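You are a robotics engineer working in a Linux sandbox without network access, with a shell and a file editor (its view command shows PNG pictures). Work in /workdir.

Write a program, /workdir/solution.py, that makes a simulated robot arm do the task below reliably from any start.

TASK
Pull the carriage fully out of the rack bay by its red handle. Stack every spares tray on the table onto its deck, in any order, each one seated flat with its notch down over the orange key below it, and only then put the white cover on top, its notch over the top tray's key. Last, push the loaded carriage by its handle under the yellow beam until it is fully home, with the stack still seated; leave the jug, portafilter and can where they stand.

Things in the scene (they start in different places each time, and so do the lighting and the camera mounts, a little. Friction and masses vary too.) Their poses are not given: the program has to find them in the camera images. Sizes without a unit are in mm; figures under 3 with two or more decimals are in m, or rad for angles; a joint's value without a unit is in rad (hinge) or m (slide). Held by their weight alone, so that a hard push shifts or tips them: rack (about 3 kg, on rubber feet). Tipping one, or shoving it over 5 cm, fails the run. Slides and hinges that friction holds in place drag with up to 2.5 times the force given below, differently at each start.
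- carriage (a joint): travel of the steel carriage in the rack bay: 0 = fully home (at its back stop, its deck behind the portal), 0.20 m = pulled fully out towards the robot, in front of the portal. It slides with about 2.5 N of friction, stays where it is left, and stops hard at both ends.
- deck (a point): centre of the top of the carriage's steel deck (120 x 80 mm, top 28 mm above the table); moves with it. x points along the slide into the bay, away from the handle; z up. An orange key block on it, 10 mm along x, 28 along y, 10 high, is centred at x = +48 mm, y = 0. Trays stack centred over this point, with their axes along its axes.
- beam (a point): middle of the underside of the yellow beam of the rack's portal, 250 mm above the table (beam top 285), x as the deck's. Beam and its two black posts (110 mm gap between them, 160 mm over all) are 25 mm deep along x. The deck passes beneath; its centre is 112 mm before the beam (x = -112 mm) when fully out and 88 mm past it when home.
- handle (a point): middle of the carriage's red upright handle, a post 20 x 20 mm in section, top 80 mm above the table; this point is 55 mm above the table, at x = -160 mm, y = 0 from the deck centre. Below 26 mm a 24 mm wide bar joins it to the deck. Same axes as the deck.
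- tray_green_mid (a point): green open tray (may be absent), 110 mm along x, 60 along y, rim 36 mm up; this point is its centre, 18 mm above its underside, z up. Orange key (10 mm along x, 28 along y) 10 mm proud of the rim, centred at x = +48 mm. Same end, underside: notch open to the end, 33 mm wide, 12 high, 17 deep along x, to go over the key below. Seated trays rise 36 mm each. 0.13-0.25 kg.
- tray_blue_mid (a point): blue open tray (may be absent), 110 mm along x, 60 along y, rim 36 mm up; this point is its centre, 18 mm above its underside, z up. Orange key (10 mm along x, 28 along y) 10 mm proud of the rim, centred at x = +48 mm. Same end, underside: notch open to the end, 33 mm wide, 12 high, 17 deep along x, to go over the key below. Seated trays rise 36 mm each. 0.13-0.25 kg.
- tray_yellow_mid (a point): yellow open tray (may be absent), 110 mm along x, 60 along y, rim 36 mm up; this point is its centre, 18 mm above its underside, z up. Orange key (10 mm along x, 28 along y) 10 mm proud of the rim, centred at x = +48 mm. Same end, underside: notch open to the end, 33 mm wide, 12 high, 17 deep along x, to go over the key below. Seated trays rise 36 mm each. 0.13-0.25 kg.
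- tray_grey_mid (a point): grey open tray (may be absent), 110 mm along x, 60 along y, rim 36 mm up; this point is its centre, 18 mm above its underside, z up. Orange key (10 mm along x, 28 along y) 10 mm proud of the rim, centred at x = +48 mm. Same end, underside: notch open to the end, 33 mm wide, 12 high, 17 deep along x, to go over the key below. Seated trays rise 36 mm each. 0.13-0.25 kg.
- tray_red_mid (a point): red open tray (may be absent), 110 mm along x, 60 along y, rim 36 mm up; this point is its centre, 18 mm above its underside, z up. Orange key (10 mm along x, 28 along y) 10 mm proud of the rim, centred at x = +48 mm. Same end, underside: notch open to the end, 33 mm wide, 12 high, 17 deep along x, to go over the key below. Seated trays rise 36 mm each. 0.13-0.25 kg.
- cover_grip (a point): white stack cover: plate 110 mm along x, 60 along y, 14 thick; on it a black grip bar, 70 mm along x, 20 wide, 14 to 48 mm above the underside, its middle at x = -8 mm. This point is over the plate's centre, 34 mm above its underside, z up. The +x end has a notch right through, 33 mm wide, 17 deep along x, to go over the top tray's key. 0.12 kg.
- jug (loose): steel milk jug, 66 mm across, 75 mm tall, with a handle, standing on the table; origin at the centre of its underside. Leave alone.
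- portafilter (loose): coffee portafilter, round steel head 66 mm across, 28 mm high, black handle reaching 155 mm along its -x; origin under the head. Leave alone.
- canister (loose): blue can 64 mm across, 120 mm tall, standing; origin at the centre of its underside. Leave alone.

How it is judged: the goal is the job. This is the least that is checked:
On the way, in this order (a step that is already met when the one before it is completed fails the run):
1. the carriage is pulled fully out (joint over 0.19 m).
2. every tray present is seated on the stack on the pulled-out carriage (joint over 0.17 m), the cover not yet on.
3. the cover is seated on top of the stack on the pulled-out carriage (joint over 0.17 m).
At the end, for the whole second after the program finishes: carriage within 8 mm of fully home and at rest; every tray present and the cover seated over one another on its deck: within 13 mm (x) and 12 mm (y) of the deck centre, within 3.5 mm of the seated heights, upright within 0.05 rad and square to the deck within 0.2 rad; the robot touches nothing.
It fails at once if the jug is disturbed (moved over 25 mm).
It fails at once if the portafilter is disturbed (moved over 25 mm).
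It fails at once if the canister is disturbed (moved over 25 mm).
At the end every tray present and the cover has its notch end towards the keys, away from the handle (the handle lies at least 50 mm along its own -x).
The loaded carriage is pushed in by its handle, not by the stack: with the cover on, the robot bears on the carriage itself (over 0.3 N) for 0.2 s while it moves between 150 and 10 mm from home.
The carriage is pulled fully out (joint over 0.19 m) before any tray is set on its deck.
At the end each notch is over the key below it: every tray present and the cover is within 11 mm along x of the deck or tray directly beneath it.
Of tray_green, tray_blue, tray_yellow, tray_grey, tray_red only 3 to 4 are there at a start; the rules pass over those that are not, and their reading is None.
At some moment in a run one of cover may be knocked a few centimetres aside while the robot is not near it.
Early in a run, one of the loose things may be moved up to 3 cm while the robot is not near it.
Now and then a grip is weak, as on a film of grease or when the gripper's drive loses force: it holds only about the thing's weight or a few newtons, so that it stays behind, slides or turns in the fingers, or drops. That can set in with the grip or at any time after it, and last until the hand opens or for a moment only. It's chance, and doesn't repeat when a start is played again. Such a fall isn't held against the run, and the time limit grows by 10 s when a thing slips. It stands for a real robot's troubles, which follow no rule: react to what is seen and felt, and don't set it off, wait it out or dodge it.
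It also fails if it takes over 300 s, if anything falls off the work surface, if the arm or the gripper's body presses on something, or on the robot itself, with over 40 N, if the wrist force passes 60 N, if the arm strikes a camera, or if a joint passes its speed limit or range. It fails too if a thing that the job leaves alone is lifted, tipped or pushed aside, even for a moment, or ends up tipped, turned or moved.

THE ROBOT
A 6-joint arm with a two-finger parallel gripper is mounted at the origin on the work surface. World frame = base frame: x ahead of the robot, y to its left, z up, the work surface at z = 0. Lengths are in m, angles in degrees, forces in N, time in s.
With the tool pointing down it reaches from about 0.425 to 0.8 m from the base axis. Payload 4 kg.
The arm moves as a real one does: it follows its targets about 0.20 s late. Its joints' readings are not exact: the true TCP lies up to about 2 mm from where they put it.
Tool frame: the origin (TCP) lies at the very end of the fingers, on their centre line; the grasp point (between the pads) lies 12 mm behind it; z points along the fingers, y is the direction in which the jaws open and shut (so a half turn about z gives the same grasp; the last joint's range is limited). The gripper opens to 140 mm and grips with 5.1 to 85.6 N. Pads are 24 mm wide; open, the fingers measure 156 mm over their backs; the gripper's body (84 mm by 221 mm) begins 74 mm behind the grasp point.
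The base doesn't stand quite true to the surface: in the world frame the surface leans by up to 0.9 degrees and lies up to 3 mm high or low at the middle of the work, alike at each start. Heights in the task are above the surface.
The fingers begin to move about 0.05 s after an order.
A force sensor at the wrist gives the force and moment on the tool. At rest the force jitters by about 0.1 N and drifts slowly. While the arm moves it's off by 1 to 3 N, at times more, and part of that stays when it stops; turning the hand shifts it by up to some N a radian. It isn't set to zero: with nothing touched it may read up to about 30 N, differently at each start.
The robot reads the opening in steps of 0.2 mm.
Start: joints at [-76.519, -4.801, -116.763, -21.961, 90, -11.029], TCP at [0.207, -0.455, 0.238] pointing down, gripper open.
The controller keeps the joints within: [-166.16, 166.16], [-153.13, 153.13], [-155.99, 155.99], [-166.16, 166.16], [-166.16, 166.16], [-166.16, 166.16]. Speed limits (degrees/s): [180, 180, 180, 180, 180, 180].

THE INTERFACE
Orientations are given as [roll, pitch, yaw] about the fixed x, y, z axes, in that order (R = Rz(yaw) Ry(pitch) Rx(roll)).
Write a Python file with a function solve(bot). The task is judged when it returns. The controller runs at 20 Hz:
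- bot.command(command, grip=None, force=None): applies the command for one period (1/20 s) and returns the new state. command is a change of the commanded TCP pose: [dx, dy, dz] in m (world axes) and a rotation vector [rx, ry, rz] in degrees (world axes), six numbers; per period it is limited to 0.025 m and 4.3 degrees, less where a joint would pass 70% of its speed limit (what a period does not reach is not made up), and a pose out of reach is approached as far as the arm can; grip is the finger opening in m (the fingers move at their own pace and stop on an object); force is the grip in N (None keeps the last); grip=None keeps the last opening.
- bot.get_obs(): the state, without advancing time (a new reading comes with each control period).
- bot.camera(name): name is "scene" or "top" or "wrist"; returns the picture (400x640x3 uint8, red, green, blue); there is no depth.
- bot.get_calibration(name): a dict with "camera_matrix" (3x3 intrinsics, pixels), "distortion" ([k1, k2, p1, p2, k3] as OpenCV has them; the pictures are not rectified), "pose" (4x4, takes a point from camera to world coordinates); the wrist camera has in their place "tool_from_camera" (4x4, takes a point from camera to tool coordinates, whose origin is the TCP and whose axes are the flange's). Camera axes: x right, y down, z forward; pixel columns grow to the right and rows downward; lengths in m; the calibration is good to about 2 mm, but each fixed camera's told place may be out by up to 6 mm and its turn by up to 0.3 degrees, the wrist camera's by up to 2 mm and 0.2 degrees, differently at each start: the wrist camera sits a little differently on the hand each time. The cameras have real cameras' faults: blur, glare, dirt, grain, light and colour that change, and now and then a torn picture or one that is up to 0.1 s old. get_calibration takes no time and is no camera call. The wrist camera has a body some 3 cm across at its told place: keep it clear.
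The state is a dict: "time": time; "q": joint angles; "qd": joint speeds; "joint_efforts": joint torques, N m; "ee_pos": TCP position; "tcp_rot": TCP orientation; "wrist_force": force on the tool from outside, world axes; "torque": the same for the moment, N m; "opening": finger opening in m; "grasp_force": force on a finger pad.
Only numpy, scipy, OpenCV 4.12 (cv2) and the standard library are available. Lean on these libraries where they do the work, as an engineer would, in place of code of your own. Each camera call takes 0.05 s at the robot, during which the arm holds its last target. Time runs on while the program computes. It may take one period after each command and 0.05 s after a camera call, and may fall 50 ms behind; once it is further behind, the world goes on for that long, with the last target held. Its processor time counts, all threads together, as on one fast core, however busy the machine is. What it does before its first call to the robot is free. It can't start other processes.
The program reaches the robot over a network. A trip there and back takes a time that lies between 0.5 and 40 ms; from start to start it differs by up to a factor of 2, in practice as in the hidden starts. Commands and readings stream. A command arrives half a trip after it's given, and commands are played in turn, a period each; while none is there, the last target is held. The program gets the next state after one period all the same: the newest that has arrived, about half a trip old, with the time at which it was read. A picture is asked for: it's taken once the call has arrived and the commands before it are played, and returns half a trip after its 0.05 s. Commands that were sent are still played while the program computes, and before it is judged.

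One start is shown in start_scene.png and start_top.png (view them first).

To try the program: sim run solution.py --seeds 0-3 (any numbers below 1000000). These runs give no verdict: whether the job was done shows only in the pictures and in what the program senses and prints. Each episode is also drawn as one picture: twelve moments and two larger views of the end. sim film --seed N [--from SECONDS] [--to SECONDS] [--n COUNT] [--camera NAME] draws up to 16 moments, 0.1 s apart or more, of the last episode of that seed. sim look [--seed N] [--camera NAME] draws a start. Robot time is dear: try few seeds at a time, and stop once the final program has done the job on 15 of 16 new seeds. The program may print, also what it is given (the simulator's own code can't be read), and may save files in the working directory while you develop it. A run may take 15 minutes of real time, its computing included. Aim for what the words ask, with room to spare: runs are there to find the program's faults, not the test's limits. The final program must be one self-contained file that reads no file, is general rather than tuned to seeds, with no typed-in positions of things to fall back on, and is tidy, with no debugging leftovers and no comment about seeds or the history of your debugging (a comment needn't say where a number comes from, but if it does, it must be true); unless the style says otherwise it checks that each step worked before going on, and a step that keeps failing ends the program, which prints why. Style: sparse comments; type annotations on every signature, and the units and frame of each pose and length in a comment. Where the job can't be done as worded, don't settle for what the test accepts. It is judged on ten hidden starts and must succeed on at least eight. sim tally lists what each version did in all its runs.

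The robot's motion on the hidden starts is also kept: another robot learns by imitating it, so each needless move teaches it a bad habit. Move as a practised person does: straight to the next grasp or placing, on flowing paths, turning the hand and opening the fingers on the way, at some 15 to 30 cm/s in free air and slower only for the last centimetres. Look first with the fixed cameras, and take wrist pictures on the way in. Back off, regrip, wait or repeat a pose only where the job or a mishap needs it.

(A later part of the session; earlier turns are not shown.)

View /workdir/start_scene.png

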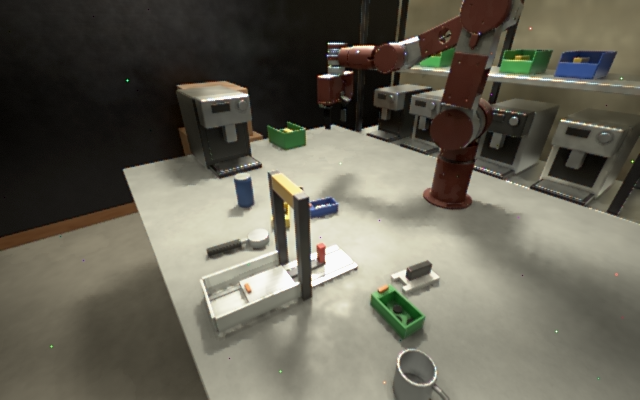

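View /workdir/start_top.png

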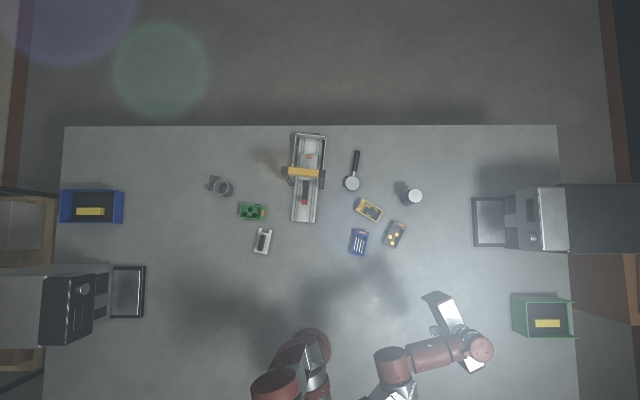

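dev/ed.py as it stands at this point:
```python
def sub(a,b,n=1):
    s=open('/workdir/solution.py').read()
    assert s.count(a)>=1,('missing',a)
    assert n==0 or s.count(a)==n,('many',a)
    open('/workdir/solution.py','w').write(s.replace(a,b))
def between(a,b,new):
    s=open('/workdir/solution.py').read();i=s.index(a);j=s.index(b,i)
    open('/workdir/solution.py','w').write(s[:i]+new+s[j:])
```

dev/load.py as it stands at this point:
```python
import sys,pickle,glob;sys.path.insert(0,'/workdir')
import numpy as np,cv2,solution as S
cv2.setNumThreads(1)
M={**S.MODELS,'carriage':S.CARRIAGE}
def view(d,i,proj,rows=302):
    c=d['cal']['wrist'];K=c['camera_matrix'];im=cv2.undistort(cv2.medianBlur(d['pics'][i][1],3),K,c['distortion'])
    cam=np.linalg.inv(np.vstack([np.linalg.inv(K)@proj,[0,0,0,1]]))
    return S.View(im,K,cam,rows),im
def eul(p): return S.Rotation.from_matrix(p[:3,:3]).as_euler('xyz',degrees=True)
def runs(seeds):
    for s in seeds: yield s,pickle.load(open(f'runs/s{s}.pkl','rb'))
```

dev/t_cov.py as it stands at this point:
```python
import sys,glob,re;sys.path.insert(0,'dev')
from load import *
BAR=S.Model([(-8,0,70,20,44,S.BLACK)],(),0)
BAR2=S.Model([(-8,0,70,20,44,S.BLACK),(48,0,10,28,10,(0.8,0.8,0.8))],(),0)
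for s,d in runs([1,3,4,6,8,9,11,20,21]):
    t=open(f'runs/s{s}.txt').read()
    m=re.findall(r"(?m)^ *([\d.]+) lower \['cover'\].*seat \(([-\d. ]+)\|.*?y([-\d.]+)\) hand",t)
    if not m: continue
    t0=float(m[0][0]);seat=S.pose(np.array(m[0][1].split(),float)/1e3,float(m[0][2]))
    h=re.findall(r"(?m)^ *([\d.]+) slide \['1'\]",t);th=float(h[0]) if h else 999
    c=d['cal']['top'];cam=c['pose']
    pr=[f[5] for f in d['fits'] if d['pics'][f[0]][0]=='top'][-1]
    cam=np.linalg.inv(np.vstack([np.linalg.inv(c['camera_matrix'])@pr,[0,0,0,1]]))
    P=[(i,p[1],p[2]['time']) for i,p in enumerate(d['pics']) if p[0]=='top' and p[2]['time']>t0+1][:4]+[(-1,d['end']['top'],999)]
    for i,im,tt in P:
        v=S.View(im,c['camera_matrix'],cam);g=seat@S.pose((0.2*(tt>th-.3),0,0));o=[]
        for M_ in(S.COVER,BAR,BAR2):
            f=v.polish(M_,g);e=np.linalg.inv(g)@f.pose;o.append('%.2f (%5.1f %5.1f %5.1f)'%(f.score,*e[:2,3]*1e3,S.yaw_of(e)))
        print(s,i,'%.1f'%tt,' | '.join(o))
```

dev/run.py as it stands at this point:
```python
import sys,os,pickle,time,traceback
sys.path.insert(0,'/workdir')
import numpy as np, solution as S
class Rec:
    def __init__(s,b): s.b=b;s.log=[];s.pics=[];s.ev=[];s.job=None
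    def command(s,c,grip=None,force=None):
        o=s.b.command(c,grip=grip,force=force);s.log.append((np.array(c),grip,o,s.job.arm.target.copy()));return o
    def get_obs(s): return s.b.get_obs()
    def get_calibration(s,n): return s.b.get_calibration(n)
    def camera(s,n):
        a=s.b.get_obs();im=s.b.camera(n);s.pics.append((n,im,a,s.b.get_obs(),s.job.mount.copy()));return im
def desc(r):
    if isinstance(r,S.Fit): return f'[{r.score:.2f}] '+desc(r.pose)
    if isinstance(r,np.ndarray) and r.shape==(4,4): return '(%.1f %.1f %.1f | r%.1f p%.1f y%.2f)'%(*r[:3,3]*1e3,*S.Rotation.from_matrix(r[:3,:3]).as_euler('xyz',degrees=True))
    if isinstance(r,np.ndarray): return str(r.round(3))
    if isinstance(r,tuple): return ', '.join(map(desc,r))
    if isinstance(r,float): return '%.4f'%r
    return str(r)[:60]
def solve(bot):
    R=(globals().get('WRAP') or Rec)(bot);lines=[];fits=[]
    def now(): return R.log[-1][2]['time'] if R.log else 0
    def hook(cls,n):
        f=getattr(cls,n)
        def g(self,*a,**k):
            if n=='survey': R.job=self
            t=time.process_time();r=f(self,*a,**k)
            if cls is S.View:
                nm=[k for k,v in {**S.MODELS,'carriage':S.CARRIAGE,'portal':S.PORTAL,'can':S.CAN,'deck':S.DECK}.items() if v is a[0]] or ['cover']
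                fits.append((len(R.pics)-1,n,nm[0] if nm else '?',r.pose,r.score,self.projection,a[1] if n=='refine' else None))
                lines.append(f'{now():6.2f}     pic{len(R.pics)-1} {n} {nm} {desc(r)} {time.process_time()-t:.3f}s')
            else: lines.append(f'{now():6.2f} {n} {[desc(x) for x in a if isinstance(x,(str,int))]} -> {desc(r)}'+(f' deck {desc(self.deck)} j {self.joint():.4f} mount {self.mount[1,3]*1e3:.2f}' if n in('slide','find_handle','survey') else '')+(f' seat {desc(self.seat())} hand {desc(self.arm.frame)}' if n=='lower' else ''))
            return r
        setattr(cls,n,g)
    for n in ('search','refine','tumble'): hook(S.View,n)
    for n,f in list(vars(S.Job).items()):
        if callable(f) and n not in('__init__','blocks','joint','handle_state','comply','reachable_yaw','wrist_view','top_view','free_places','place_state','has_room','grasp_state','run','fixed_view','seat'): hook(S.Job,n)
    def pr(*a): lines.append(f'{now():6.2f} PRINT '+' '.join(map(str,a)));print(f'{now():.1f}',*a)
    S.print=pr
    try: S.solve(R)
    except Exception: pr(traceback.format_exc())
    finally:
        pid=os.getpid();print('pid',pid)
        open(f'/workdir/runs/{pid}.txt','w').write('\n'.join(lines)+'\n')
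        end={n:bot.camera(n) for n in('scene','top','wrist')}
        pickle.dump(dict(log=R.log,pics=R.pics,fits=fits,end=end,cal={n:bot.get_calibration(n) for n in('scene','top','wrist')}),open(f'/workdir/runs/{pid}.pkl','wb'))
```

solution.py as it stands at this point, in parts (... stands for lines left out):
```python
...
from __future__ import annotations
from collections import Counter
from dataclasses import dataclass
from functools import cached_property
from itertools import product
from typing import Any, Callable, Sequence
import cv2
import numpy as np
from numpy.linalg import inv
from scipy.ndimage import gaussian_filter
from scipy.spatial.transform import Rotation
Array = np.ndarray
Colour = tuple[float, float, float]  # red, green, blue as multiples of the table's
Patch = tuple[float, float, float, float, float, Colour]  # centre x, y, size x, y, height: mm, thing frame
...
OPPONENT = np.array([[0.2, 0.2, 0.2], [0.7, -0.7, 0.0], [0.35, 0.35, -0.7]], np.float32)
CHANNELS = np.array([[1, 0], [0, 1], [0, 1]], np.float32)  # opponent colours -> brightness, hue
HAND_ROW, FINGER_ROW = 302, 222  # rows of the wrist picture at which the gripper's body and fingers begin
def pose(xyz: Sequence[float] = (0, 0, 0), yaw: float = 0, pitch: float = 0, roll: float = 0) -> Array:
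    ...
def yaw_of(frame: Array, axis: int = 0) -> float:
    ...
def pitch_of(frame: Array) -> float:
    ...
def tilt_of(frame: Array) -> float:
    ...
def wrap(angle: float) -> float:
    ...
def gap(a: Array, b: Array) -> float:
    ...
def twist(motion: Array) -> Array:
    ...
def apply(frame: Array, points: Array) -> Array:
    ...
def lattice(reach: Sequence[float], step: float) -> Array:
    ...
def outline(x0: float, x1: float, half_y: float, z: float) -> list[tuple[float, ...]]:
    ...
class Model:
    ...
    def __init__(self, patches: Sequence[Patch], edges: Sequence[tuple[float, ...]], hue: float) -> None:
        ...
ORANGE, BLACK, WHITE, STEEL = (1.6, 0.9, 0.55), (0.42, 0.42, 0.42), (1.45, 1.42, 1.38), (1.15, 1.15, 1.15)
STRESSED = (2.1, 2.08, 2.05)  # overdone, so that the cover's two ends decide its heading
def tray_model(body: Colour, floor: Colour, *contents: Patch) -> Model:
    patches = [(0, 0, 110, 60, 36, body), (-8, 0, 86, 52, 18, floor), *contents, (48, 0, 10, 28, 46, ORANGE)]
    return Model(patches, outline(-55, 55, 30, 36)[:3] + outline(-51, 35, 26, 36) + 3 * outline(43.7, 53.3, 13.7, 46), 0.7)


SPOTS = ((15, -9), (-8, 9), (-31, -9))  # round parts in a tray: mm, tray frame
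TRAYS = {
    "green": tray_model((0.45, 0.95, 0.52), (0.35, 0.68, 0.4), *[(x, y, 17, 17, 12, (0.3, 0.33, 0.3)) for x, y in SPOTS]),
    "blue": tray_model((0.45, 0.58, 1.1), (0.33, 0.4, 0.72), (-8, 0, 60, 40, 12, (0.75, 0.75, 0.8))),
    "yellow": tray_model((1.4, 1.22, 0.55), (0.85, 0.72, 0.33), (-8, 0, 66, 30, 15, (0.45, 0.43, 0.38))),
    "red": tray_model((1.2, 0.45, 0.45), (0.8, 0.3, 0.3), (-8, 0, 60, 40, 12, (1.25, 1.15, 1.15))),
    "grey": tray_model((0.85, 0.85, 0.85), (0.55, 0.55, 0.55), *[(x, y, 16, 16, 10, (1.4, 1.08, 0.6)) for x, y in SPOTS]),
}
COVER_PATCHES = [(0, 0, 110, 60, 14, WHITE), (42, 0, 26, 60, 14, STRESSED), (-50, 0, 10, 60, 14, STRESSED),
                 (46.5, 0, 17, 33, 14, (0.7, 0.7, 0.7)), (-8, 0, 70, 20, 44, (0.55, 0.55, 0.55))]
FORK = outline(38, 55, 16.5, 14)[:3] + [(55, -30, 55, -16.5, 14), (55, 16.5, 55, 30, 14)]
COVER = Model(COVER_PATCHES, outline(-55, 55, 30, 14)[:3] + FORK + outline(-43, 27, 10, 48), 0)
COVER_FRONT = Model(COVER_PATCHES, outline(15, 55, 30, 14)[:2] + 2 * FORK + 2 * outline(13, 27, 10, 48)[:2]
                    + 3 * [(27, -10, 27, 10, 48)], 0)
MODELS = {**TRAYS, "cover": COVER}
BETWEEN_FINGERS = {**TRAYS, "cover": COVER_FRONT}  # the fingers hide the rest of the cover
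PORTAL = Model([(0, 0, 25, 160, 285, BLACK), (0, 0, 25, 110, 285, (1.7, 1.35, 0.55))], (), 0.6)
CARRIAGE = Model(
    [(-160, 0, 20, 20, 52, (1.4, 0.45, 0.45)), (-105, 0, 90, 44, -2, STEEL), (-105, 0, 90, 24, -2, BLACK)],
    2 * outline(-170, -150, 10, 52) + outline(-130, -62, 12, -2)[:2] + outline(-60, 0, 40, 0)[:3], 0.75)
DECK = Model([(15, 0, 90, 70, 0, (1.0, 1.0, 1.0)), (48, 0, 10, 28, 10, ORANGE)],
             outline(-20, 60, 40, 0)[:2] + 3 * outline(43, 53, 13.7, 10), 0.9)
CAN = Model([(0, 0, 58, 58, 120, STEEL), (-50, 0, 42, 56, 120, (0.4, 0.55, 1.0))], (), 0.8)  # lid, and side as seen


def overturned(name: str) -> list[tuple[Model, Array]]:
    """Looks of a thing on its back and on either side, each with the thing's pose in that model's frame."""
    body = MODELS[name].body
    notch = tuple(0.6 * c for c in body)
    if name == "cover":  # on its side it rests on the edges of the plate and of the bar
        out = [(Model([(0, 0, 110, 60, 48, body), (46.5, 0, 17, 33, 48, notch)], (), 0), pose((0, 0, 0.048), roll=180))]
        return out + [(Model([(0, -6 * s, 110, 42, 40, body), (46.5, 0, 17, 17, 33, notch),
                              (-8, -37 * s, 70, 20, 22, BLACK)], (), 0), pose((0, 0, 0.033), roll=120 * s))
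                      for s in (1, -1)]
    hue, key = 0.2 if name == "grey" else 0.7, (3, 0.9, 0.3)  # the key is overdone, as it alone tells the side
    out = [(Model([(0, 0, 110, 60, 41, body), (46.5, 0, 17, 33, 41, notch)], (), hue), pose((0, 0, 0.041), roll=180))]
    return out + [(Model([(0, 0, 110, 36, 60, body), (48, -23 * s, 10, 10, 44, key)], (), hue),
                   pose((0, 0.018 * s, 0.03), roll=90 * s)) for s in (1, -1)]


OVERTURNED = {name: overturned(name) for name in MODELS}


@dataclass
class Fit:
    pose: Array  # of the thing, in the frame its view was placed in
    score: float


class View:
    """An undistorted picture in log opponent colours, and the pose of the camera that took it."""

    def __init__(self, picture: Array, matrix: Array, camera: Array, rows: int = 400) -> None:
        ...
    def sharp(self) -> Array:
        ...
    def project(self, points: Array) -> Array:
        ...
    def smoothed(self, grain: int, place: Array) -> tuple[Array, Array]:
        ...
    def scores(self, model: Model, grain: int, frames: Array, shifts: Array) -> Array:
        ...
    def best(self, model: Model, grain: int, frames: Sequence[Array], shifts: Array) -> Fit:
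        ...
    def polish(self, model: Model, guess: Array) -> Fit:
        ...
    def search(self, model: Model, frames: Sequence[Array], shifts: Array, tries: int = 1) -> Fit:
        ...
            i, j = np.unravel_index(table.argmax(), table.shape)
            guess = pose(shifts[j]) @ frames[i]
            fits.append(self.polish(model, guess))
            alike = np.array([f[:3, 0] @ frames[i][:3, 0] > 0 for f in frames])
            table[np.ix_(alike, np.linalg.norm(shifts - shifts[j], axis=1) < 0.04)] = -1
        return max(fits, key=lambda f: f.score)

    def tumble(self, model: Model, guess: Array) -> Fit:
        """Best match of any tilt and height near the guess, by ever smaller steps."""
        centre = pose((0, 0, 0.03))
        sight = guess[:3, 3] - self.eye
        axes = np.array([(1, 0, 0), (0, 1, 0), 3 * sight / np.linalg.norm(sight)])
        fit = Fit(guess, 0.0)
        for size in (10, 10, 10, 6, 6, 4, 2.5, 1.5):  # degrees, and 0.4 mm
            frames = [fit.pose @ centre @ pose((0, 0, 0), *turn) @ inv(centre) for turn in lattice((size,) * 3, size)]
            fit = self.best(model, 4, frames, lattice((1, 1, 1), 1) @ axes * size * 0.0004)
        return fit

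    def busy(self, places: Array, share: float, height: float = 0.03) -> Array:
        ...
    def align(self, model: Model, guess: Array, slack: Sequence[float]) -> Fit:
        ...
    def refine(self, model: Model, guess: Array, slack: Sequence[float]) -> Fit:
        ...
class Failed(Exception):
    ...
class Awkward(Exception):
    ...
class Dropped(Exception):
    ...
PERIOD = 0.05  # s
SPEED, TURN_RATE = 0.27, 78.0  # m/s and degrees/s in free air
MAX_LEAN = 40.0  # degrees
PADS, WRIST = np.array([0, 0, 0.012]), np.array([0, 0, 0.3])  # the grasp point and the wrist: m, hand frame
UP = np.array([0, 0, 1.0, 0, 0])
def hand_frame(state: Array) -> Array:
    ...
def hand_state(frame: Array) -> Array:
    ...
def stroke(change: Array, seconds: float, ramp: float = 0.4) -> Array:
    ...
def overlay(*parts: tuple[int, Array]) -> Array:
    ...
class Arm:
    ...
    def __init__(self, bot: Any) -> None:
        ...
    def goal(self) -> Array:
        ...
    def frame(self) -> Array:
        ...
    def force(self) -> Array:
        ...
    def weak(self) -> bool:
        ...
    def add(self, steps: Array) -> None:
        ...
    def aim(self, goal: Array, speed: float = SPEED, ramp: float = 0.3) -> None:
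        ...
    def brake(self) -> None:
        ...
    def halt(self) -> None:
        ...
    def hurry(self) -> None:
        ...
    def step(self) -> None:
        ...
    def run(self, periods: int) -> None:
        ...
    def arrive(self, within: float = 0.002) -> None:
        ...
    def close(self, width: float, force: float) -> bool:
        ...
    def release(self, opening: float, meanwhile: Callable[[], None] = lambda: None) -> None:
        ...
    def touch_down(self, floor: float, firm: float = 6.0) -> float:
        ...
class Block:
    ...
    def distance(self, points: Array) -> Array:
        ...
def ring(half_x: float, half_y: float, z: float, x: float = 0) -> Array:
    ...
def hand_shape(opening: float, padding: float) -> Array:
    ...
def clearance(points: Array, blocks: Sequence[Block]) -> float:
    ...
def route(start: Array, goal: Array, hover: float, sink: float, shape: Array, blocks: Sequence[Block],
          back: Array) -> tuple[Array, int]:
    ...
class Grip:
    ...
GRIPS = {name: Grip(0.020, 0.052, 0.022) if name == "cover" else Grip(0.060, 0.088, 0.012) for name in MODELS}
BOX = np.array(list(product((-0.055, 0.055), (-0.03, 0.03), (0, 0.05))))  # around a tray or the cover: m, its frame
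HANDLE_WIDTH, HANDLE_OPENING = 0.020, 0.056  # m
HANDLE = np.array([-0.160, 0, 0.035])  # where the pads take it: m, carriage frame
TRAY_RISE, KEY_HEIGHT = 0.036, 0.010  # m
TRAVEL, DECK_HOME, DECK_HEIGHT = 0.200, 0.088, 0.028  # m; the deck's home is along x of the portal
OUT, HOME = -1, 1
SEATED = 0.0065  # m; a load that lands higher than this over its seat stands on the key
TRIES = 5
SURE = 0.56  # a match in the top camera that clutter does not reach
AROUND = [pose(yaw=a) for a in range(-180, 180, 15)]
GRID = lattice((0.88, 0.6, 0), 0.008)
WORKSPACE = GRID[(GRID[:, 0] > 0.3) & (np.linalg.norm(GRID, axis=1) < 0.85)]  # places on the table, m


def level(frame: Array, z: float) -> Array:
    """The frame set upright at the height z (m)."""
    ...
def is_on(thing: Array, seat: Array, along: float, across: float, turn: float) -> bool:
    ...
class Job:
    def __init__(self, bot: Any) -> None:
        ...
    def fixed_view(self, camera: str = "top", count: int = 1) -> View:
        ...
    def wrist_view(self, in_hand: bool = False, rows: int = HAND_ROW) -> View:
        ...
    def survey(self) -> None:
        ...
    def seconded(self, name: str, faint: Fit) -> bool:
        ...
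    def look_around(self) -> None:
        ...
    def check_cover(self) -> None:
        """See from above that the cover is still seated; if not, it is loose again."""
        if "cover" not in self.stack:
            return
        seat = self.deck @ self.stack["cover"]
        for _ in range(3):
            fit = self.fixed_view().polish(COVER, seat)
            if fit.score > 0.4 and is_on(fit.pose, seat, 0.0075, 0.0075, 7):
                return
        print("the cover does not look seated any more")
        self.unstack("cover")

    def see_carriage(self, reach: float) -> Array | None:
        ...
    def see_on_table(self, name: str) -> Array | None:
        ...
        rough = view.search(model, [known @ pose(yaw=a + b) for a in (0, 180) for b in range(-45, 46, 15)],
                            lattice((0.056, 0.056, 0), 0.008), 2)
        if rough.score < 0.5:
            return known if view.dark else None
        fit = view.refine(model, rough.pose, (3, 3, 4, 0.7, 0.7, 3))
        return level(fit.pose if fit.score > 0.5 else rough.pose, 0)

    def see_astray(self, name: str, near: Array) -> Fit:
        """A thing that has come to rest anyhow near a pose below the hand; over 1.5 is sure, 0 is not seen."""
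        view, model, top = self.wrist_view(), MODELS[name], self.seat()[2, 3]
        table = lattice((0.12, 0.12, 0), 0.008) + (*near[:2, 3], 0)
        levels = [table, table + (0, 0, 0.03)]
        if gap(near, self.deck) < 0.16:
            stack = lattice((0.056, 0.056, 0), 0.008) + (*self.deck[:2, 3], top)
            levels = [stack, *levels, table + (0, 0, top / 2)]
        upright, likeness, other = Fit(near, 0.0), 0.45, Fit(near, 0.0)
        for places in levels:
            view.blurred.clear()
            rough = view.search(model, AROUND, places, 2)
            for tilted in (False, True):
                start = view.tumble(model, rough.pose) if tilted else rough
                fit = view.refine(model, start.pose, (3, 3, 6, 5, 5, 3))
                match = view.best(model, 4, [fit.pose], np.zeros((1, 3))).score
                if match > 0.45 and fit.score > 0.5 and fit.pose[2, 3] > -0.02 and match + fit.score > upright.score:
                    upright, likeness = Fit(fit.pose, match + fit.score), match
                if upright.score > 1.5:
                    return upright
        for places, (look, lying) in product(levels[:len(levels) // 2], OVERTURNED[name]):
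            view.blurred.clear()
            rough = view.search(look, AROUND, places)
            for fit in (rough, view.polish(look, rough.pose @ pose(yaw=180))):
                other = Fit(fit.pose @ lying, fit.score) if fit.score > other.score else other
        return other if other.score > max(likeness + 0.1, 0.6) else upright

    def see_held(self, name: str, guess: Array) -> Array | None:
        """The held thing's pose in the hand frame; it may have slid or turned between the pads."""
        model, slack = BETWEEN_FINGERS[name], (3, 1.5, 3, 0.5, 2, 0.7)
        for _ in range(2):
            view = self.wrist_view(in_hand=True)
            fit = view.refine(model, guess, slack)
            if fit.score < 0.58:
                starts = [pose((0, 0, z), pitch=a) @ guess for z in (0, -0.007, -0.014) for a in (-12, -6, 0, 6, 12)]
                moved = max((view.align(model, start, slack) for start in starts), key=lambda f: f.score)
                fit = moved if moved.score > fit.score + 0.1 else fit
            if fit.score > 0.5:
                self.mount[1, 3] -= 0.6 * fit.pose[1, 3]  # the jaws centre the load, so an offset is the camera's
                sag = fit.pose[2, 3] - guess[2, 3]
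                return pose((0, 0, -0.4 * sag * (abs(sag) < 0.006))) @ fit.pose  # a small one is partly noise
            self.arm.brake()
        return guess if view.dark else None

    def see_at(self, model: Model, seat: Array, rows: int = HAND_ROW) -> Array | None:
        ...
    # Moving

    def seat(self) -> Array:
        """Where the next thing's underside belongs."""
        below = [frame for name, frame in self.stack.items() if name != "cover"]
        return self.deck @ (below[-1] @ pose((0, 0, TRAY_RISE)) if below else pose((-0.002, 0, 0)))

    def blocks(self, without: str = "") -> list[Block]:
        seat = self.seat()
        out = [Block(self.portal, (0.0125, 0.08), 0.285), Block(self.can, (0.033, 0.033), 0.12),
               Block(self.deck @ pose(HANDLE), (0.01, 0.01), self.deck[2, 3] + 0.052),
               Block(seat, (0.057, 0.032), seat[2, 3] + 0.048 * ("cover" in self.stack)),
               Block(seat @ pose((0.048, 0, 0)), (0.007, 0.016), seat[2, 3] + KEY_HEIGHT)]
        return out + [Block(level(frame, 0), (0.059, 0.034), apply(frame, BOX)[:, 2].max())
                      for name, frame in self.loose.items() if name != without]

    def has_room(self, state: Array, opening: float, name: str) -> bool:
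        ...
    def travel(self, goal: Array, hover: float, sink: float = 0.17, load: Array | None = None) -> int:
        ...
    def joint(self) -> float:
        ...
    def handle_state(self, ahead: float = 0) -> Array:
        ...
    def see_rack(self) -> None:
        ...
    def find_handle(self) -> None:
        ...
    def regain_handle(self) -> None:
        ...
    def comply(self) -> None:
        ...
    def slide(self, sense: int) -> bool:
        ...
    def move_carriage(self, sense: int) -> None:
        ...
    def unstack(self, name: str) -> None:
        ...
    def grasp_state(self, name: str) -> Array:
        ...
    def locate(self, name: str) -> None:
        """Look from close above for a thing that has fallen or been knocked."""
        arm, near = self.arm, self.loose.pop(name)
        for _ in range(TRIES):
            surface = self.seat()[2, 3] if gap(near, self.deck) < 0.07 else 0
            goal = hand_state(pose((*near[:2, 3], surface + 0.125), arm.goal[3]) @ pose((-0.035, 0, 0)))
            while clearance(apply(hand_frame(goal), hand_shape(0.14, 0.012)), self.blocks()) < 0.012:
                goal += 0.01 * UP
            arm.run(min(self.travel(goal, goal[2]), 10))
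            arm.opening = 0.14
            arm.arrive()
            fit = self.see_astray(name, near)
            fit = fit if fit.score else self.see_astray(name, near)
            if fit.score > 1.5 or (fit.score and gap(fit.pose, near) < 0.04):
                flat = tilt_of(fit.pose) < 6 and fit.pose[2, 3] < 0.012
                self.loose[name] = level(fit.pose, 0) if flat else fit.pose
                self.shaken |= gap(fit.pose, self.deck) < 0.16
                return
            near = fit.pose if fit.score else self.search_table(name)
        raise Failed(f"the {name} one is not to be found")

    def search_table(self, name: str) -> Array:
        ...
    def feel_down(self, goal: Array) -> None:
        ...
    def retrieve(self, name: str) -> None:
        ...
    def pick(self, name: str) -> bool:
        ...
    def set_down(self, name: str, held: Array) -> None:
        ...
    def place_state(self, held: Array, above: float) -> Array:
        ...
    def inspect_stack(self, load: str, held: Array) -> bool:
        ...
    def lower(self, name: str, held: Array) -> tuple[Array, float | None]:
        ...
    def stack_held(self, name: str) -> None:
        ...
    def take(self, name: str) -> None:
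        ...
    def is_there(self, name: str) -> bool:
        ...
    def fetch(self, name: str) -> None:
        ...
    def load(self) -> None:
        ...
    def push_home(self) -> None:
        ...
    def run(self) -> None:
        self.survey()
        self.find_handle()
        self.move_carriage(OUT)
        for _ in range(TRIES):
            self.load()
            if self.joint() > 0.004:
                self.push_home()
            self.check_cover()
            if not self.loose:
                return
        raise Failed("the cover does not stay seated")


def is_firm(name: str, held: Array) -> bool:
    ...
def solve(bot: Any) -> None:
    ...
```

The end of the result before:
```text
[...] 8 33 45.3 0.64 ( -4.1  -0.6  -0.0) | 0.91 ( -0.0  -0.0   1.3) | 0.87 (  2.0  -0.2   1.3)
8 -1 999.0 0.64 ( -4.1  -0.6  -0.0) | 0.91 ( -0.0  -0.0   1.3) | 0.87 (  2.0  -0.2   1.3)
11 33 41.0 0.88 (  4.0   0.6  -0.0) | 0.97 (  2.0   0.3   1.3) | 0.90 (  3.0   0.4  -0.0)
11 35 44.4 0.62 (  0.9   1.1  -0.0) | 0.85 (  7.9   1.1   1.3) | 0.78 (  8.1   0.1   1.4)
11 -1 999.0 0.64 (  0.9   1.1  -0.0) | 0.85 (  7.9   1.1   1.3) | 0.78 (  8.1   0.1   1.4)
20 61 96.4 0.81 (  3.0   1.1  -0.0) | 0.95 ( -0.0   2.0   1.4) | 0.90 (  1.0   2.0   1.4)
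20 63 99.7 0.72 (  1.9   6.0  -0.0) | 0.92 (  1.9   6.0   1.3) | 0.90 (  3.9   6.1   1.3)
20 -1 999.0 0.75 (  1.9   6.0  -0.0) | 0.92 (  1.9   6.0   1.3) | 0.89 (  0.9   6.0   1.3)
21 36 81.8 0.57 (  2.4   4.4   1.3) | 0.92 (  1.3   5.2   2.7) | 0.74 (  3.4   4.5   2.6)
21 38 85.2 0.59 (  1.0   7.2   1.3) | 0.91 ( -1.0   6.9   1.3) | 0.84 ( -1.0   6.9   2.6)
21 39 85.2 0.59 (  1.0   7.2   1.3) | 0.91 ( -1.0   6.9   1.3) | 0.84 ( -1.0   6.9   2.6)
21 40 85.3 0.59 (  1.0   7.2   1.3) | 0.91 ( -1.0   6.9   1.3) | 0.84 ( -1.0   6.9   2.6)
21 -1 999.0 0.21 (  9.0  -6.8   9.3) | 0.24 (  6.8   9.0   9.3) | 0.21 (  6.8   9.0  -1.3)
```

```bash
cd /workdir && python3 - <<'E'
t=open('dev/t_cov.py').read()
t=t.replace("BAR2=S.Model([(-8,0,70,20,44,S.BLACK),(48,0,10,28,10,(0.8,0.8,0.8))],(),0)","KEY=S.Model([(48,0,10,28,10,S.ORANGE)],(),1)")
t=t[:t.index("        for M_ in")]+'''        b=v.search(BAR,[g],S.lattice((.008,.008,0),.008));k=v.best(KEY,4,[b.pose],S.lattice((.012,.012,0),.001))
        e=np.linalg.inv(g)@b.pose;r=np.linalg.inv(b.pose)@k.pose
        print(s,i,'bar %.2f (%5.1f %5.1f %5.1f) key %.2f (%5.1f %5.1f)'%(b.score,*e[:2,3]*1e3,S.yaw_of(e),k.score,*r[:2,3]*1e3))
'''
open('dev/t_cov2.py','w').write(t)
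E
python3 dev/t_cov2.py; python3 -c "
import pickle;d=pickle.load(open('runs/s21.pkl','rb'));print(d['cal']['top'])"
```

```text
1 32 bar 0.93 (  0.3   2.0  -0.0) key 0.91 ( -1.0   0.1)
1 34 bar 0.89 (  2.1   0.7  -1.4) key 0.92 ( -2.8   2.3)
1 -1 bar 0.89 (  2.1   0.7  -1.4) key 0.92 ( -2.8   2.3)
3 33 bar 0.96 ( -1.9   2.1   1.4) key 0.91 (  0.9  -2.0)
3 35 bar 0.86 ( -5.0   1.1   2.7) key 0.88 (  5.8  -3.4)
3 -1 bar 0.86 ( -5.0   1.1   2.7) key 0.88 (  4.8  -3.4)
8 31 bar 0.95 ( -0.9   1.1  -0.0) key 0.89 ( -2.1  -0.8)
8 33 bar 0.91 ( -0.0  -0.0   1.3) key 0.93 ( -1.2  -1.9)
8 -1 bar 0.91 ( -0.0  -0.0   1.3) key 0.92 ( -1.2  -1.9)
11 33 bar 0.97 (  2.0   0.3   1.3) key 0.88 (  0.3  -3.0)
11 35 bar 0.85 (  7.9   1.1   1.3) key 0.88 ( -4.6  -3.6)
11 -1 bar 0.84 (  7.9   1.1   1.3) key 0.88 ( -4.6  -3.6)
20 61 bar 0.95 ( -0.0   2.0   1.4) key 0.88 ( -1.0  -2.0)
20 63 bar 0.92 (  1.9   6.0   1.4) key 0.93 ( -2.0  -2.0)
20 -1 bar 0.92 (  0.9   6.0   1.4) key 0.93 ( -1.0  -2.0)
21 36 bar 0.92 (  1.3   5.2   2.7) key 0.94 ( -0.7  -3.1)
21 38 bar 0.91 ( -1.0   6.9   1.4) key 0.96 (  3.0   0.3)
21 39 bar 0.91 ( -1.0   6.9   1.4) key 0.96 (  3.0   0.3)
21 40 bar 0.91 ( -1.0   6.9   1.4) key 0.96 (  3.0   0.3)
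21 -1 bar 0.26 (  7.2  13.1   9.3) key 0.43 ( 12.2   8.7)
{'camera_matrix': array([[291.01111111,   0.        , 317.72777778],
       [  0.        , 291.01111111, 204.23333333],
       [  0.        ,   0.        ,   1.        ]]), 'distortion': array([0., 0., 0., 0., 0.]), 'pose': array([[-0.02062525, -0.9939546 ,  0.10783717,  0.52731364],
       [-0.999345  ,  0.01728795, -0.03179155, -0.00441717],
       [ 0.02973508, -0.10842225, -0.99366012,  1.30458159],
       [ 0.        ,  0.        ,  0.        ,  1.        ]])}
```

```bash
cd /workdir && cat > dev/e5.py <<'E'
import sys;sys.path.insert(0,'dev')
from ed import *
between('def overturned(','OVERTURNED =','''def overturned(name: str) -> list[tuple[Model, Array]]:
    """Looks of a thing on its back and on either side, each with the thing's pose in that model's frame."""
    body = MODELS[name].body
    notch = tuple(0.6 * c for c in body)
    hue, top = {"cover": (0, 48), "grey": (0.3, 41)}.get(name, (0.95, 41))
    back = Model([(0, 0, 110, 60, top, body), (46.5, 0, 17, 33, top, notch)],
                 outline(-55, 55, 30, top)[:3] + 2 * outline(38, 55, 16.5, top)[:3], hue)
    out = [(back, pose((0, 0, top / 1000), roll=180))]
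    for s in (1, -1):
        if name == "cover":  # it rests on the edges of the plate and of the bar
            patches = [(0, -6 * s, 110, 42, 40, STEEL), (0, -21 * s, 110, 12, 55, WHITE), (-8, -37 * s, 70, 20, 22, BLACK)]
            edges = [(-55, -15 * s, 55, -15 * s, 59), (-55, -27 * s, 55, -27 * s, 52), (-43, -46 * s, 27, -46 * s, 18),
                     *2 * [(x, -15 * s, x, -27 * s, 55) for x in (-55, 55)]]
            out.append((Model(patches, edges, hue), pose((0, 0, 0.033), roll=120 * s)))
        else:  # the key is overdone, as it alone tells the side
            patches = [(0, 0, 110, 36, 60, body), (48, -23 * s, 10, 10, 44, (3, 0.9, 0.3))]
            edges = outline(-55, 55, 18, 60) + 2 * [(x, -19 * s, x, -28 * s, 44) for x in (43, 53)]
            out.append((Model(patches, edges, hue), pose((0, 0.018 * s, 0.03), roll=90 * s)))
    return out


''')
between('    def tumble(','    def busy(','''    def settle(self, model: Model, rough: Array, tilts: Sequence[tuple[float, float]]) -> Fit:
        """Best fit from the starts (pitch, roll: degrees) around a match; the score adds up edges and colours."""
        rim, fits = pose((0, 0, 0.03)), []
        for tilt in tilts:
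            start = self.best(model, 4, [rough @ rim @ pose((0, 0, 0), 0, *tilt) @ inv(rim)],
                              lattice((0.009, 0.009, 0), 0.003))
            fit = self.refine(model, start.pose, (3, 3, 7, 5, 5, 3))
            fits.append(Fit(fit.pose, fit.score + self.best(model, 4, [fit.pose], np.zeros((1, 3))).score))
        return max(fits, key=lambda f: f.score)

''')
between('    def see_astray(','    def see_held(','''    def see_astray(self, name: str, near: Array) -> Fit:
        """The best fit (see View.settle) of a thing that has come to rest anyhow near a pose below the hand."""
        view = self.wrist_view()
        for _ in range(3):
            view = self.wrist_view() if view.dark else view
        around = lattice((0.128, 0.128, 0), 0.008) + (*near[:2, 3], 0)
        levels = [around[self.rails().distance(around) > 0]]
        if gap(near, self.deck) < 0.16:
            levels.append(lattice((0.056, 0.056, 0), 0.008) + (*self.deck[:2, 3], self.seat()[2, 3]))
        tilts = list(product((0, -18, 18), (0, -15, 15, -30, 30)))
        best = Fit(near, 0.0)
        for (model, lying), places in product([(MODELS[name], np.eye(4)), *OVERTURNED[name]], levels):
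            view.blurred.clear()
            rough = view.search(model, AROUND, places, 2).pose
            fits = [view.settle(model, rough @ pose(yaw=a), tilts[:1]) for a in (0, 180)]
            if model is MODELS[name] and fits[0].score < CLEAR:
                fits += [view.settle(model, pose((0, 0, z)) @ rough, tilts) for z in (0, 0.015)]
            for fit in fits:
                if fit.score > best.score and fit.pose[2, 3] > -0.012:
                    best = Fit(fit.pose @ lying, fit.score)
            if best.score > CLEAR and model is MODELS[name]:
                break
        return best

''')
sub('''    def blocks(self''','''    def rails(self) -> Block:
        """The strip of table that the rack and the carriage's handle take up."""
        return Block(self.portal, (0.29, 0.04), 0.02)

    def blocks(self''')
sub('''AROUND = [''','''CLEAR, LIKELY = 1.5, 1.05  # scores of View.settle
AROUND = [''')
sub('''            fit = fit if fit.score else self.see_astray(name, near)
            if fit.score > 1.5 or (fit.score and gap(fit.pose, near) < 0.04):''','''            if fit.score > CLEAR or (fit.score > LIKELY and gap(fit.pose, near) < 0.04):''')
sub("near = fit.pose if fit.score else self.search_table(name)","near = fit.pose if fit.score > LIKELY else self.search_table(name)")
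sub('''            fit = self.fixed_view().polish(COVER, seat)
            if fit.score > 0.4 and is_on(fit.pose, seat, 0.0075, 0.0075, 7):''','''            fit = self.fixed_view().search(COVER_BAR, [seat], lattice((0.008, 0.008, 0), 0.008))
            if fit.score > 0.65 and is_on(fit.pose, seat, 0.012, 0.012, 7):''')
sub('''MODELS = {**TRAYS''','''COVER_BAR = Model([(-8, 0, 70, 20, 44, BLACK)], (), 0)  # on the stack, the plate blends in with the rack's steel
MODELS = {**TRAYS''')
sub('''                self.push_home()
            self.check_cover()
''','''                self.push_home()
                self.check_cover()
''')
E
python3 dev/e5.py && sed -i "s/'search','refine','tumble'/'search','refine','settle'/; s/'has_room',/'has_room','rails',/" dev/run.py && cat > dev/t_ast.py <<'E'
import sys,re,time;sys.path.insert(0,'dev')
from load import *
class J(S.Job):
    def __init__(s): pass
    def wrist_view(s): return s.v
B=[]
files=sys.argv[1:] or ['keep/a20','keep/a21','keep/a22','keep/a23']
for fn in files:
    d=pickle.load(open(fn+'.pkl','rb'));t=open(fn+'.txt').read().split('\n')
    dk=re.search(r"slide \['-1'\] -> True deck \(([-\d. ]+)\|.*?y([-\d.]+)\)",'\n'.join(t));deck=S.pose(np.array(dk[1].split(),float)/1e3,float(dk[2]))
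    n=0;last=None
    for l in t:
        if 'see_at [] -> (' in l: z=float(l.split('(')[1].split()[2]);n=round((z-28)/36)+1
        m=re.search(r'pic(\d+)',l);last=int(m[1]) if m else last
        m=re.search(r"see_astray \['(\w+)",l)
        if not m: continue
        f=[f for f in d['fits'] if f[0]==last][0];j=J();j.v,im=view(d,last,f[5])
        if j.v.dark or float(l.split()[0])>88 and fn[-2:]=='21': continue
        j.deck=deck;j.portal=deck@S.pose((.112,0,-.028));j.stack={str(k):S.pose((0,0,.036*k)) for k in range(n)}
        o=d['pics'][last][2];near=S.pose(o['ee_pos'],o['tcp_rot'][2])@S.pose((.035,0,0))
        t0=time.time();r=j.see_astray(m[1],near);t0=time.time()-t0
        s='%s %d %s %.2f %s %s %.1fs'%(fn[-3:],last,m[1],r.score,(r.pose[:3,3]*1e3).round(),eul(r.pose).round(),t0);print(s)
        im=np.clip(im*(110/np.median(im[:300])),0,255).astype('u1')[...,::-1].copy();h=.014 if m[1]=='cover' else .036
        c=j.v.project(S.apply(r.pose,np.array([(x,y,z) for z in(0,h) for x,y in((-.055,-.03),(.055,-.03),(.055,.03),(-.055,.03))]+[(.048,0,.046)]))).round().astype(int)
        cv2.polylines(im,[c[:4]],True,(255,255,0));cv2.polylines(im,[c[4:8]],True,(255,0,255));cv2.circle(im,tuple(c[8]),3,(0,0,255),-1)
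        im=im[:300,100:540].copy();cv2.putText(im,s[:22],(5,15),0,.55,(0,255,255),1);B.append(im)
B=B[:30]
while len(B)%5: B.append(B[0]*0)
cv2.imwrite('m.png',np.vstack([np.hstack(B[i:i+5]) for i in range(0,len(B),5)]))
E
python3 dev/t_ast.py
```

View /workdir/m.png

```text
a20 9 grey 1.41 [664.  12.  56.] [-93.  -2.  -0.] 1.1s
a20 10 grey 1.40 [ 541. -120.   -5.] [2. 4. 8.] 1.1s
a20 19 yellow 1.67 [569. -57.  14.] [35.  2.  1.] 0.5s
a20 20 yellow 1.52 [570. -55.  16.] [35.  1.  1.] 0.5s
a20 21 yellow 1.46 [570. -55.  16.] [36.  1.  1.] 1.2s
a20 25 yellow 1.51 [570. -55.  15.] [35.  1.  1.] 0.5s
a20 26 yellow 1.57 [569. -55.  16.] [36.  2.  1.] 0.5s
a20 30 yellow 1.55 [570. -55.  16.] [35.  1.  1.] 0.5s
a20 31 yellow 1.51 [568. -56.  10.] [35.  4.  1.] 0.4s
a20 36 yellow 1.64 [ 448. -220.    2.] [ 1. -2. 71.] 0.1s
a20 42 grey 1.53 [595.  12.  33.] [  3.  -0. -11.] 0.5s
a21 8 yellow 1.56 [552. -92.  -0.] [ -1.   2. -11.] 0.1s
a21 16 green 1.37 [ 588. -139.   41.] [178.   7. -22.] 1.2s
a21 17 green 1.69 [ 585. -145.   42.] [179.  -3. -25.] 1.2s
a21 18 green 1.88 [ 474. -375.   33.] [ 90.   1. 121.] 0.8s
a21 19 green 1.67 [ 496. -365.    2.] [  0.  -2. 114.] 0.1s
a21 21 green 1.47 [ 595. -104.    1.] [-0. -1. 20.] 1.2s
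a22 15 grey 1.43 [469. 220.  -6.] [  0.   3. -22.] 0.7s
a22 26 green 1.79 [ 529. -142.   43.] [178.  -4. -14.] 1.1s
a22 28 green 1.82 [ 529. -143.   41.] [179.  -3. -14.] 0.8s
a22 29 green 1.85 [ 452. -241.   32.] [ 90.   2. 175.] 0.7s
a22 31 green 1.54 [ 454. -217.   44.] [86. -2. -7.] 0.8s
a22 32 green 1.36 [ 452. -217.   38.] [169.  -5. -15.] 0.8s
a22 36 green 1.87 [ 452. -241.   33.] [ 92.   2. 175.] 0.7s
a22 37 green 1.79 [ 452. -241.   33.] [ 92.   2. 175.] 0.7s
a22 41 green 1.79 [ 452. -241.   33.] [ 91.   2. 175.] 0.7s
a22 42 green 1.79 [ 452. -241.   33.] [ 92.   2. 175.] 0.8s
a22 46 green 1.87 [ 452. -241.   33.] [ 92.   2. 175.] 0.8s
a22 47 green 1.87 [ 452. -241.   33.] [ 92.   2. 175.] 0.7s
a23 8 green 1.76 [ 478. -361.    4.] [ 1. -1. 47.] 0.1s
a23 15 yellow 1.61 [592. -12.  67.] [ 0.  0. -9.] 0.5s
a23 28 cover 1.25 [517. 153.  43.] [-114.    1. -110.] 1.1s
a23 29 cover 1.47 [605.  89.  39.] [-177.    1.  163.] 1.0s
a23 30 cover 1.34 [470. -65.  58.] [ 179.    5. -123.] 0.6s
a23 31 cover 1.45 [376. -58.  19.] [ 17.  18. 175.] 1.0s
a23 32 cover 1.33 [476. -63.  55.] [-179.    4. -123.] 0.6s
a23 33 cover 1.32 [480. -66.  49.] [-174.    6. -107.] 0.7s
```

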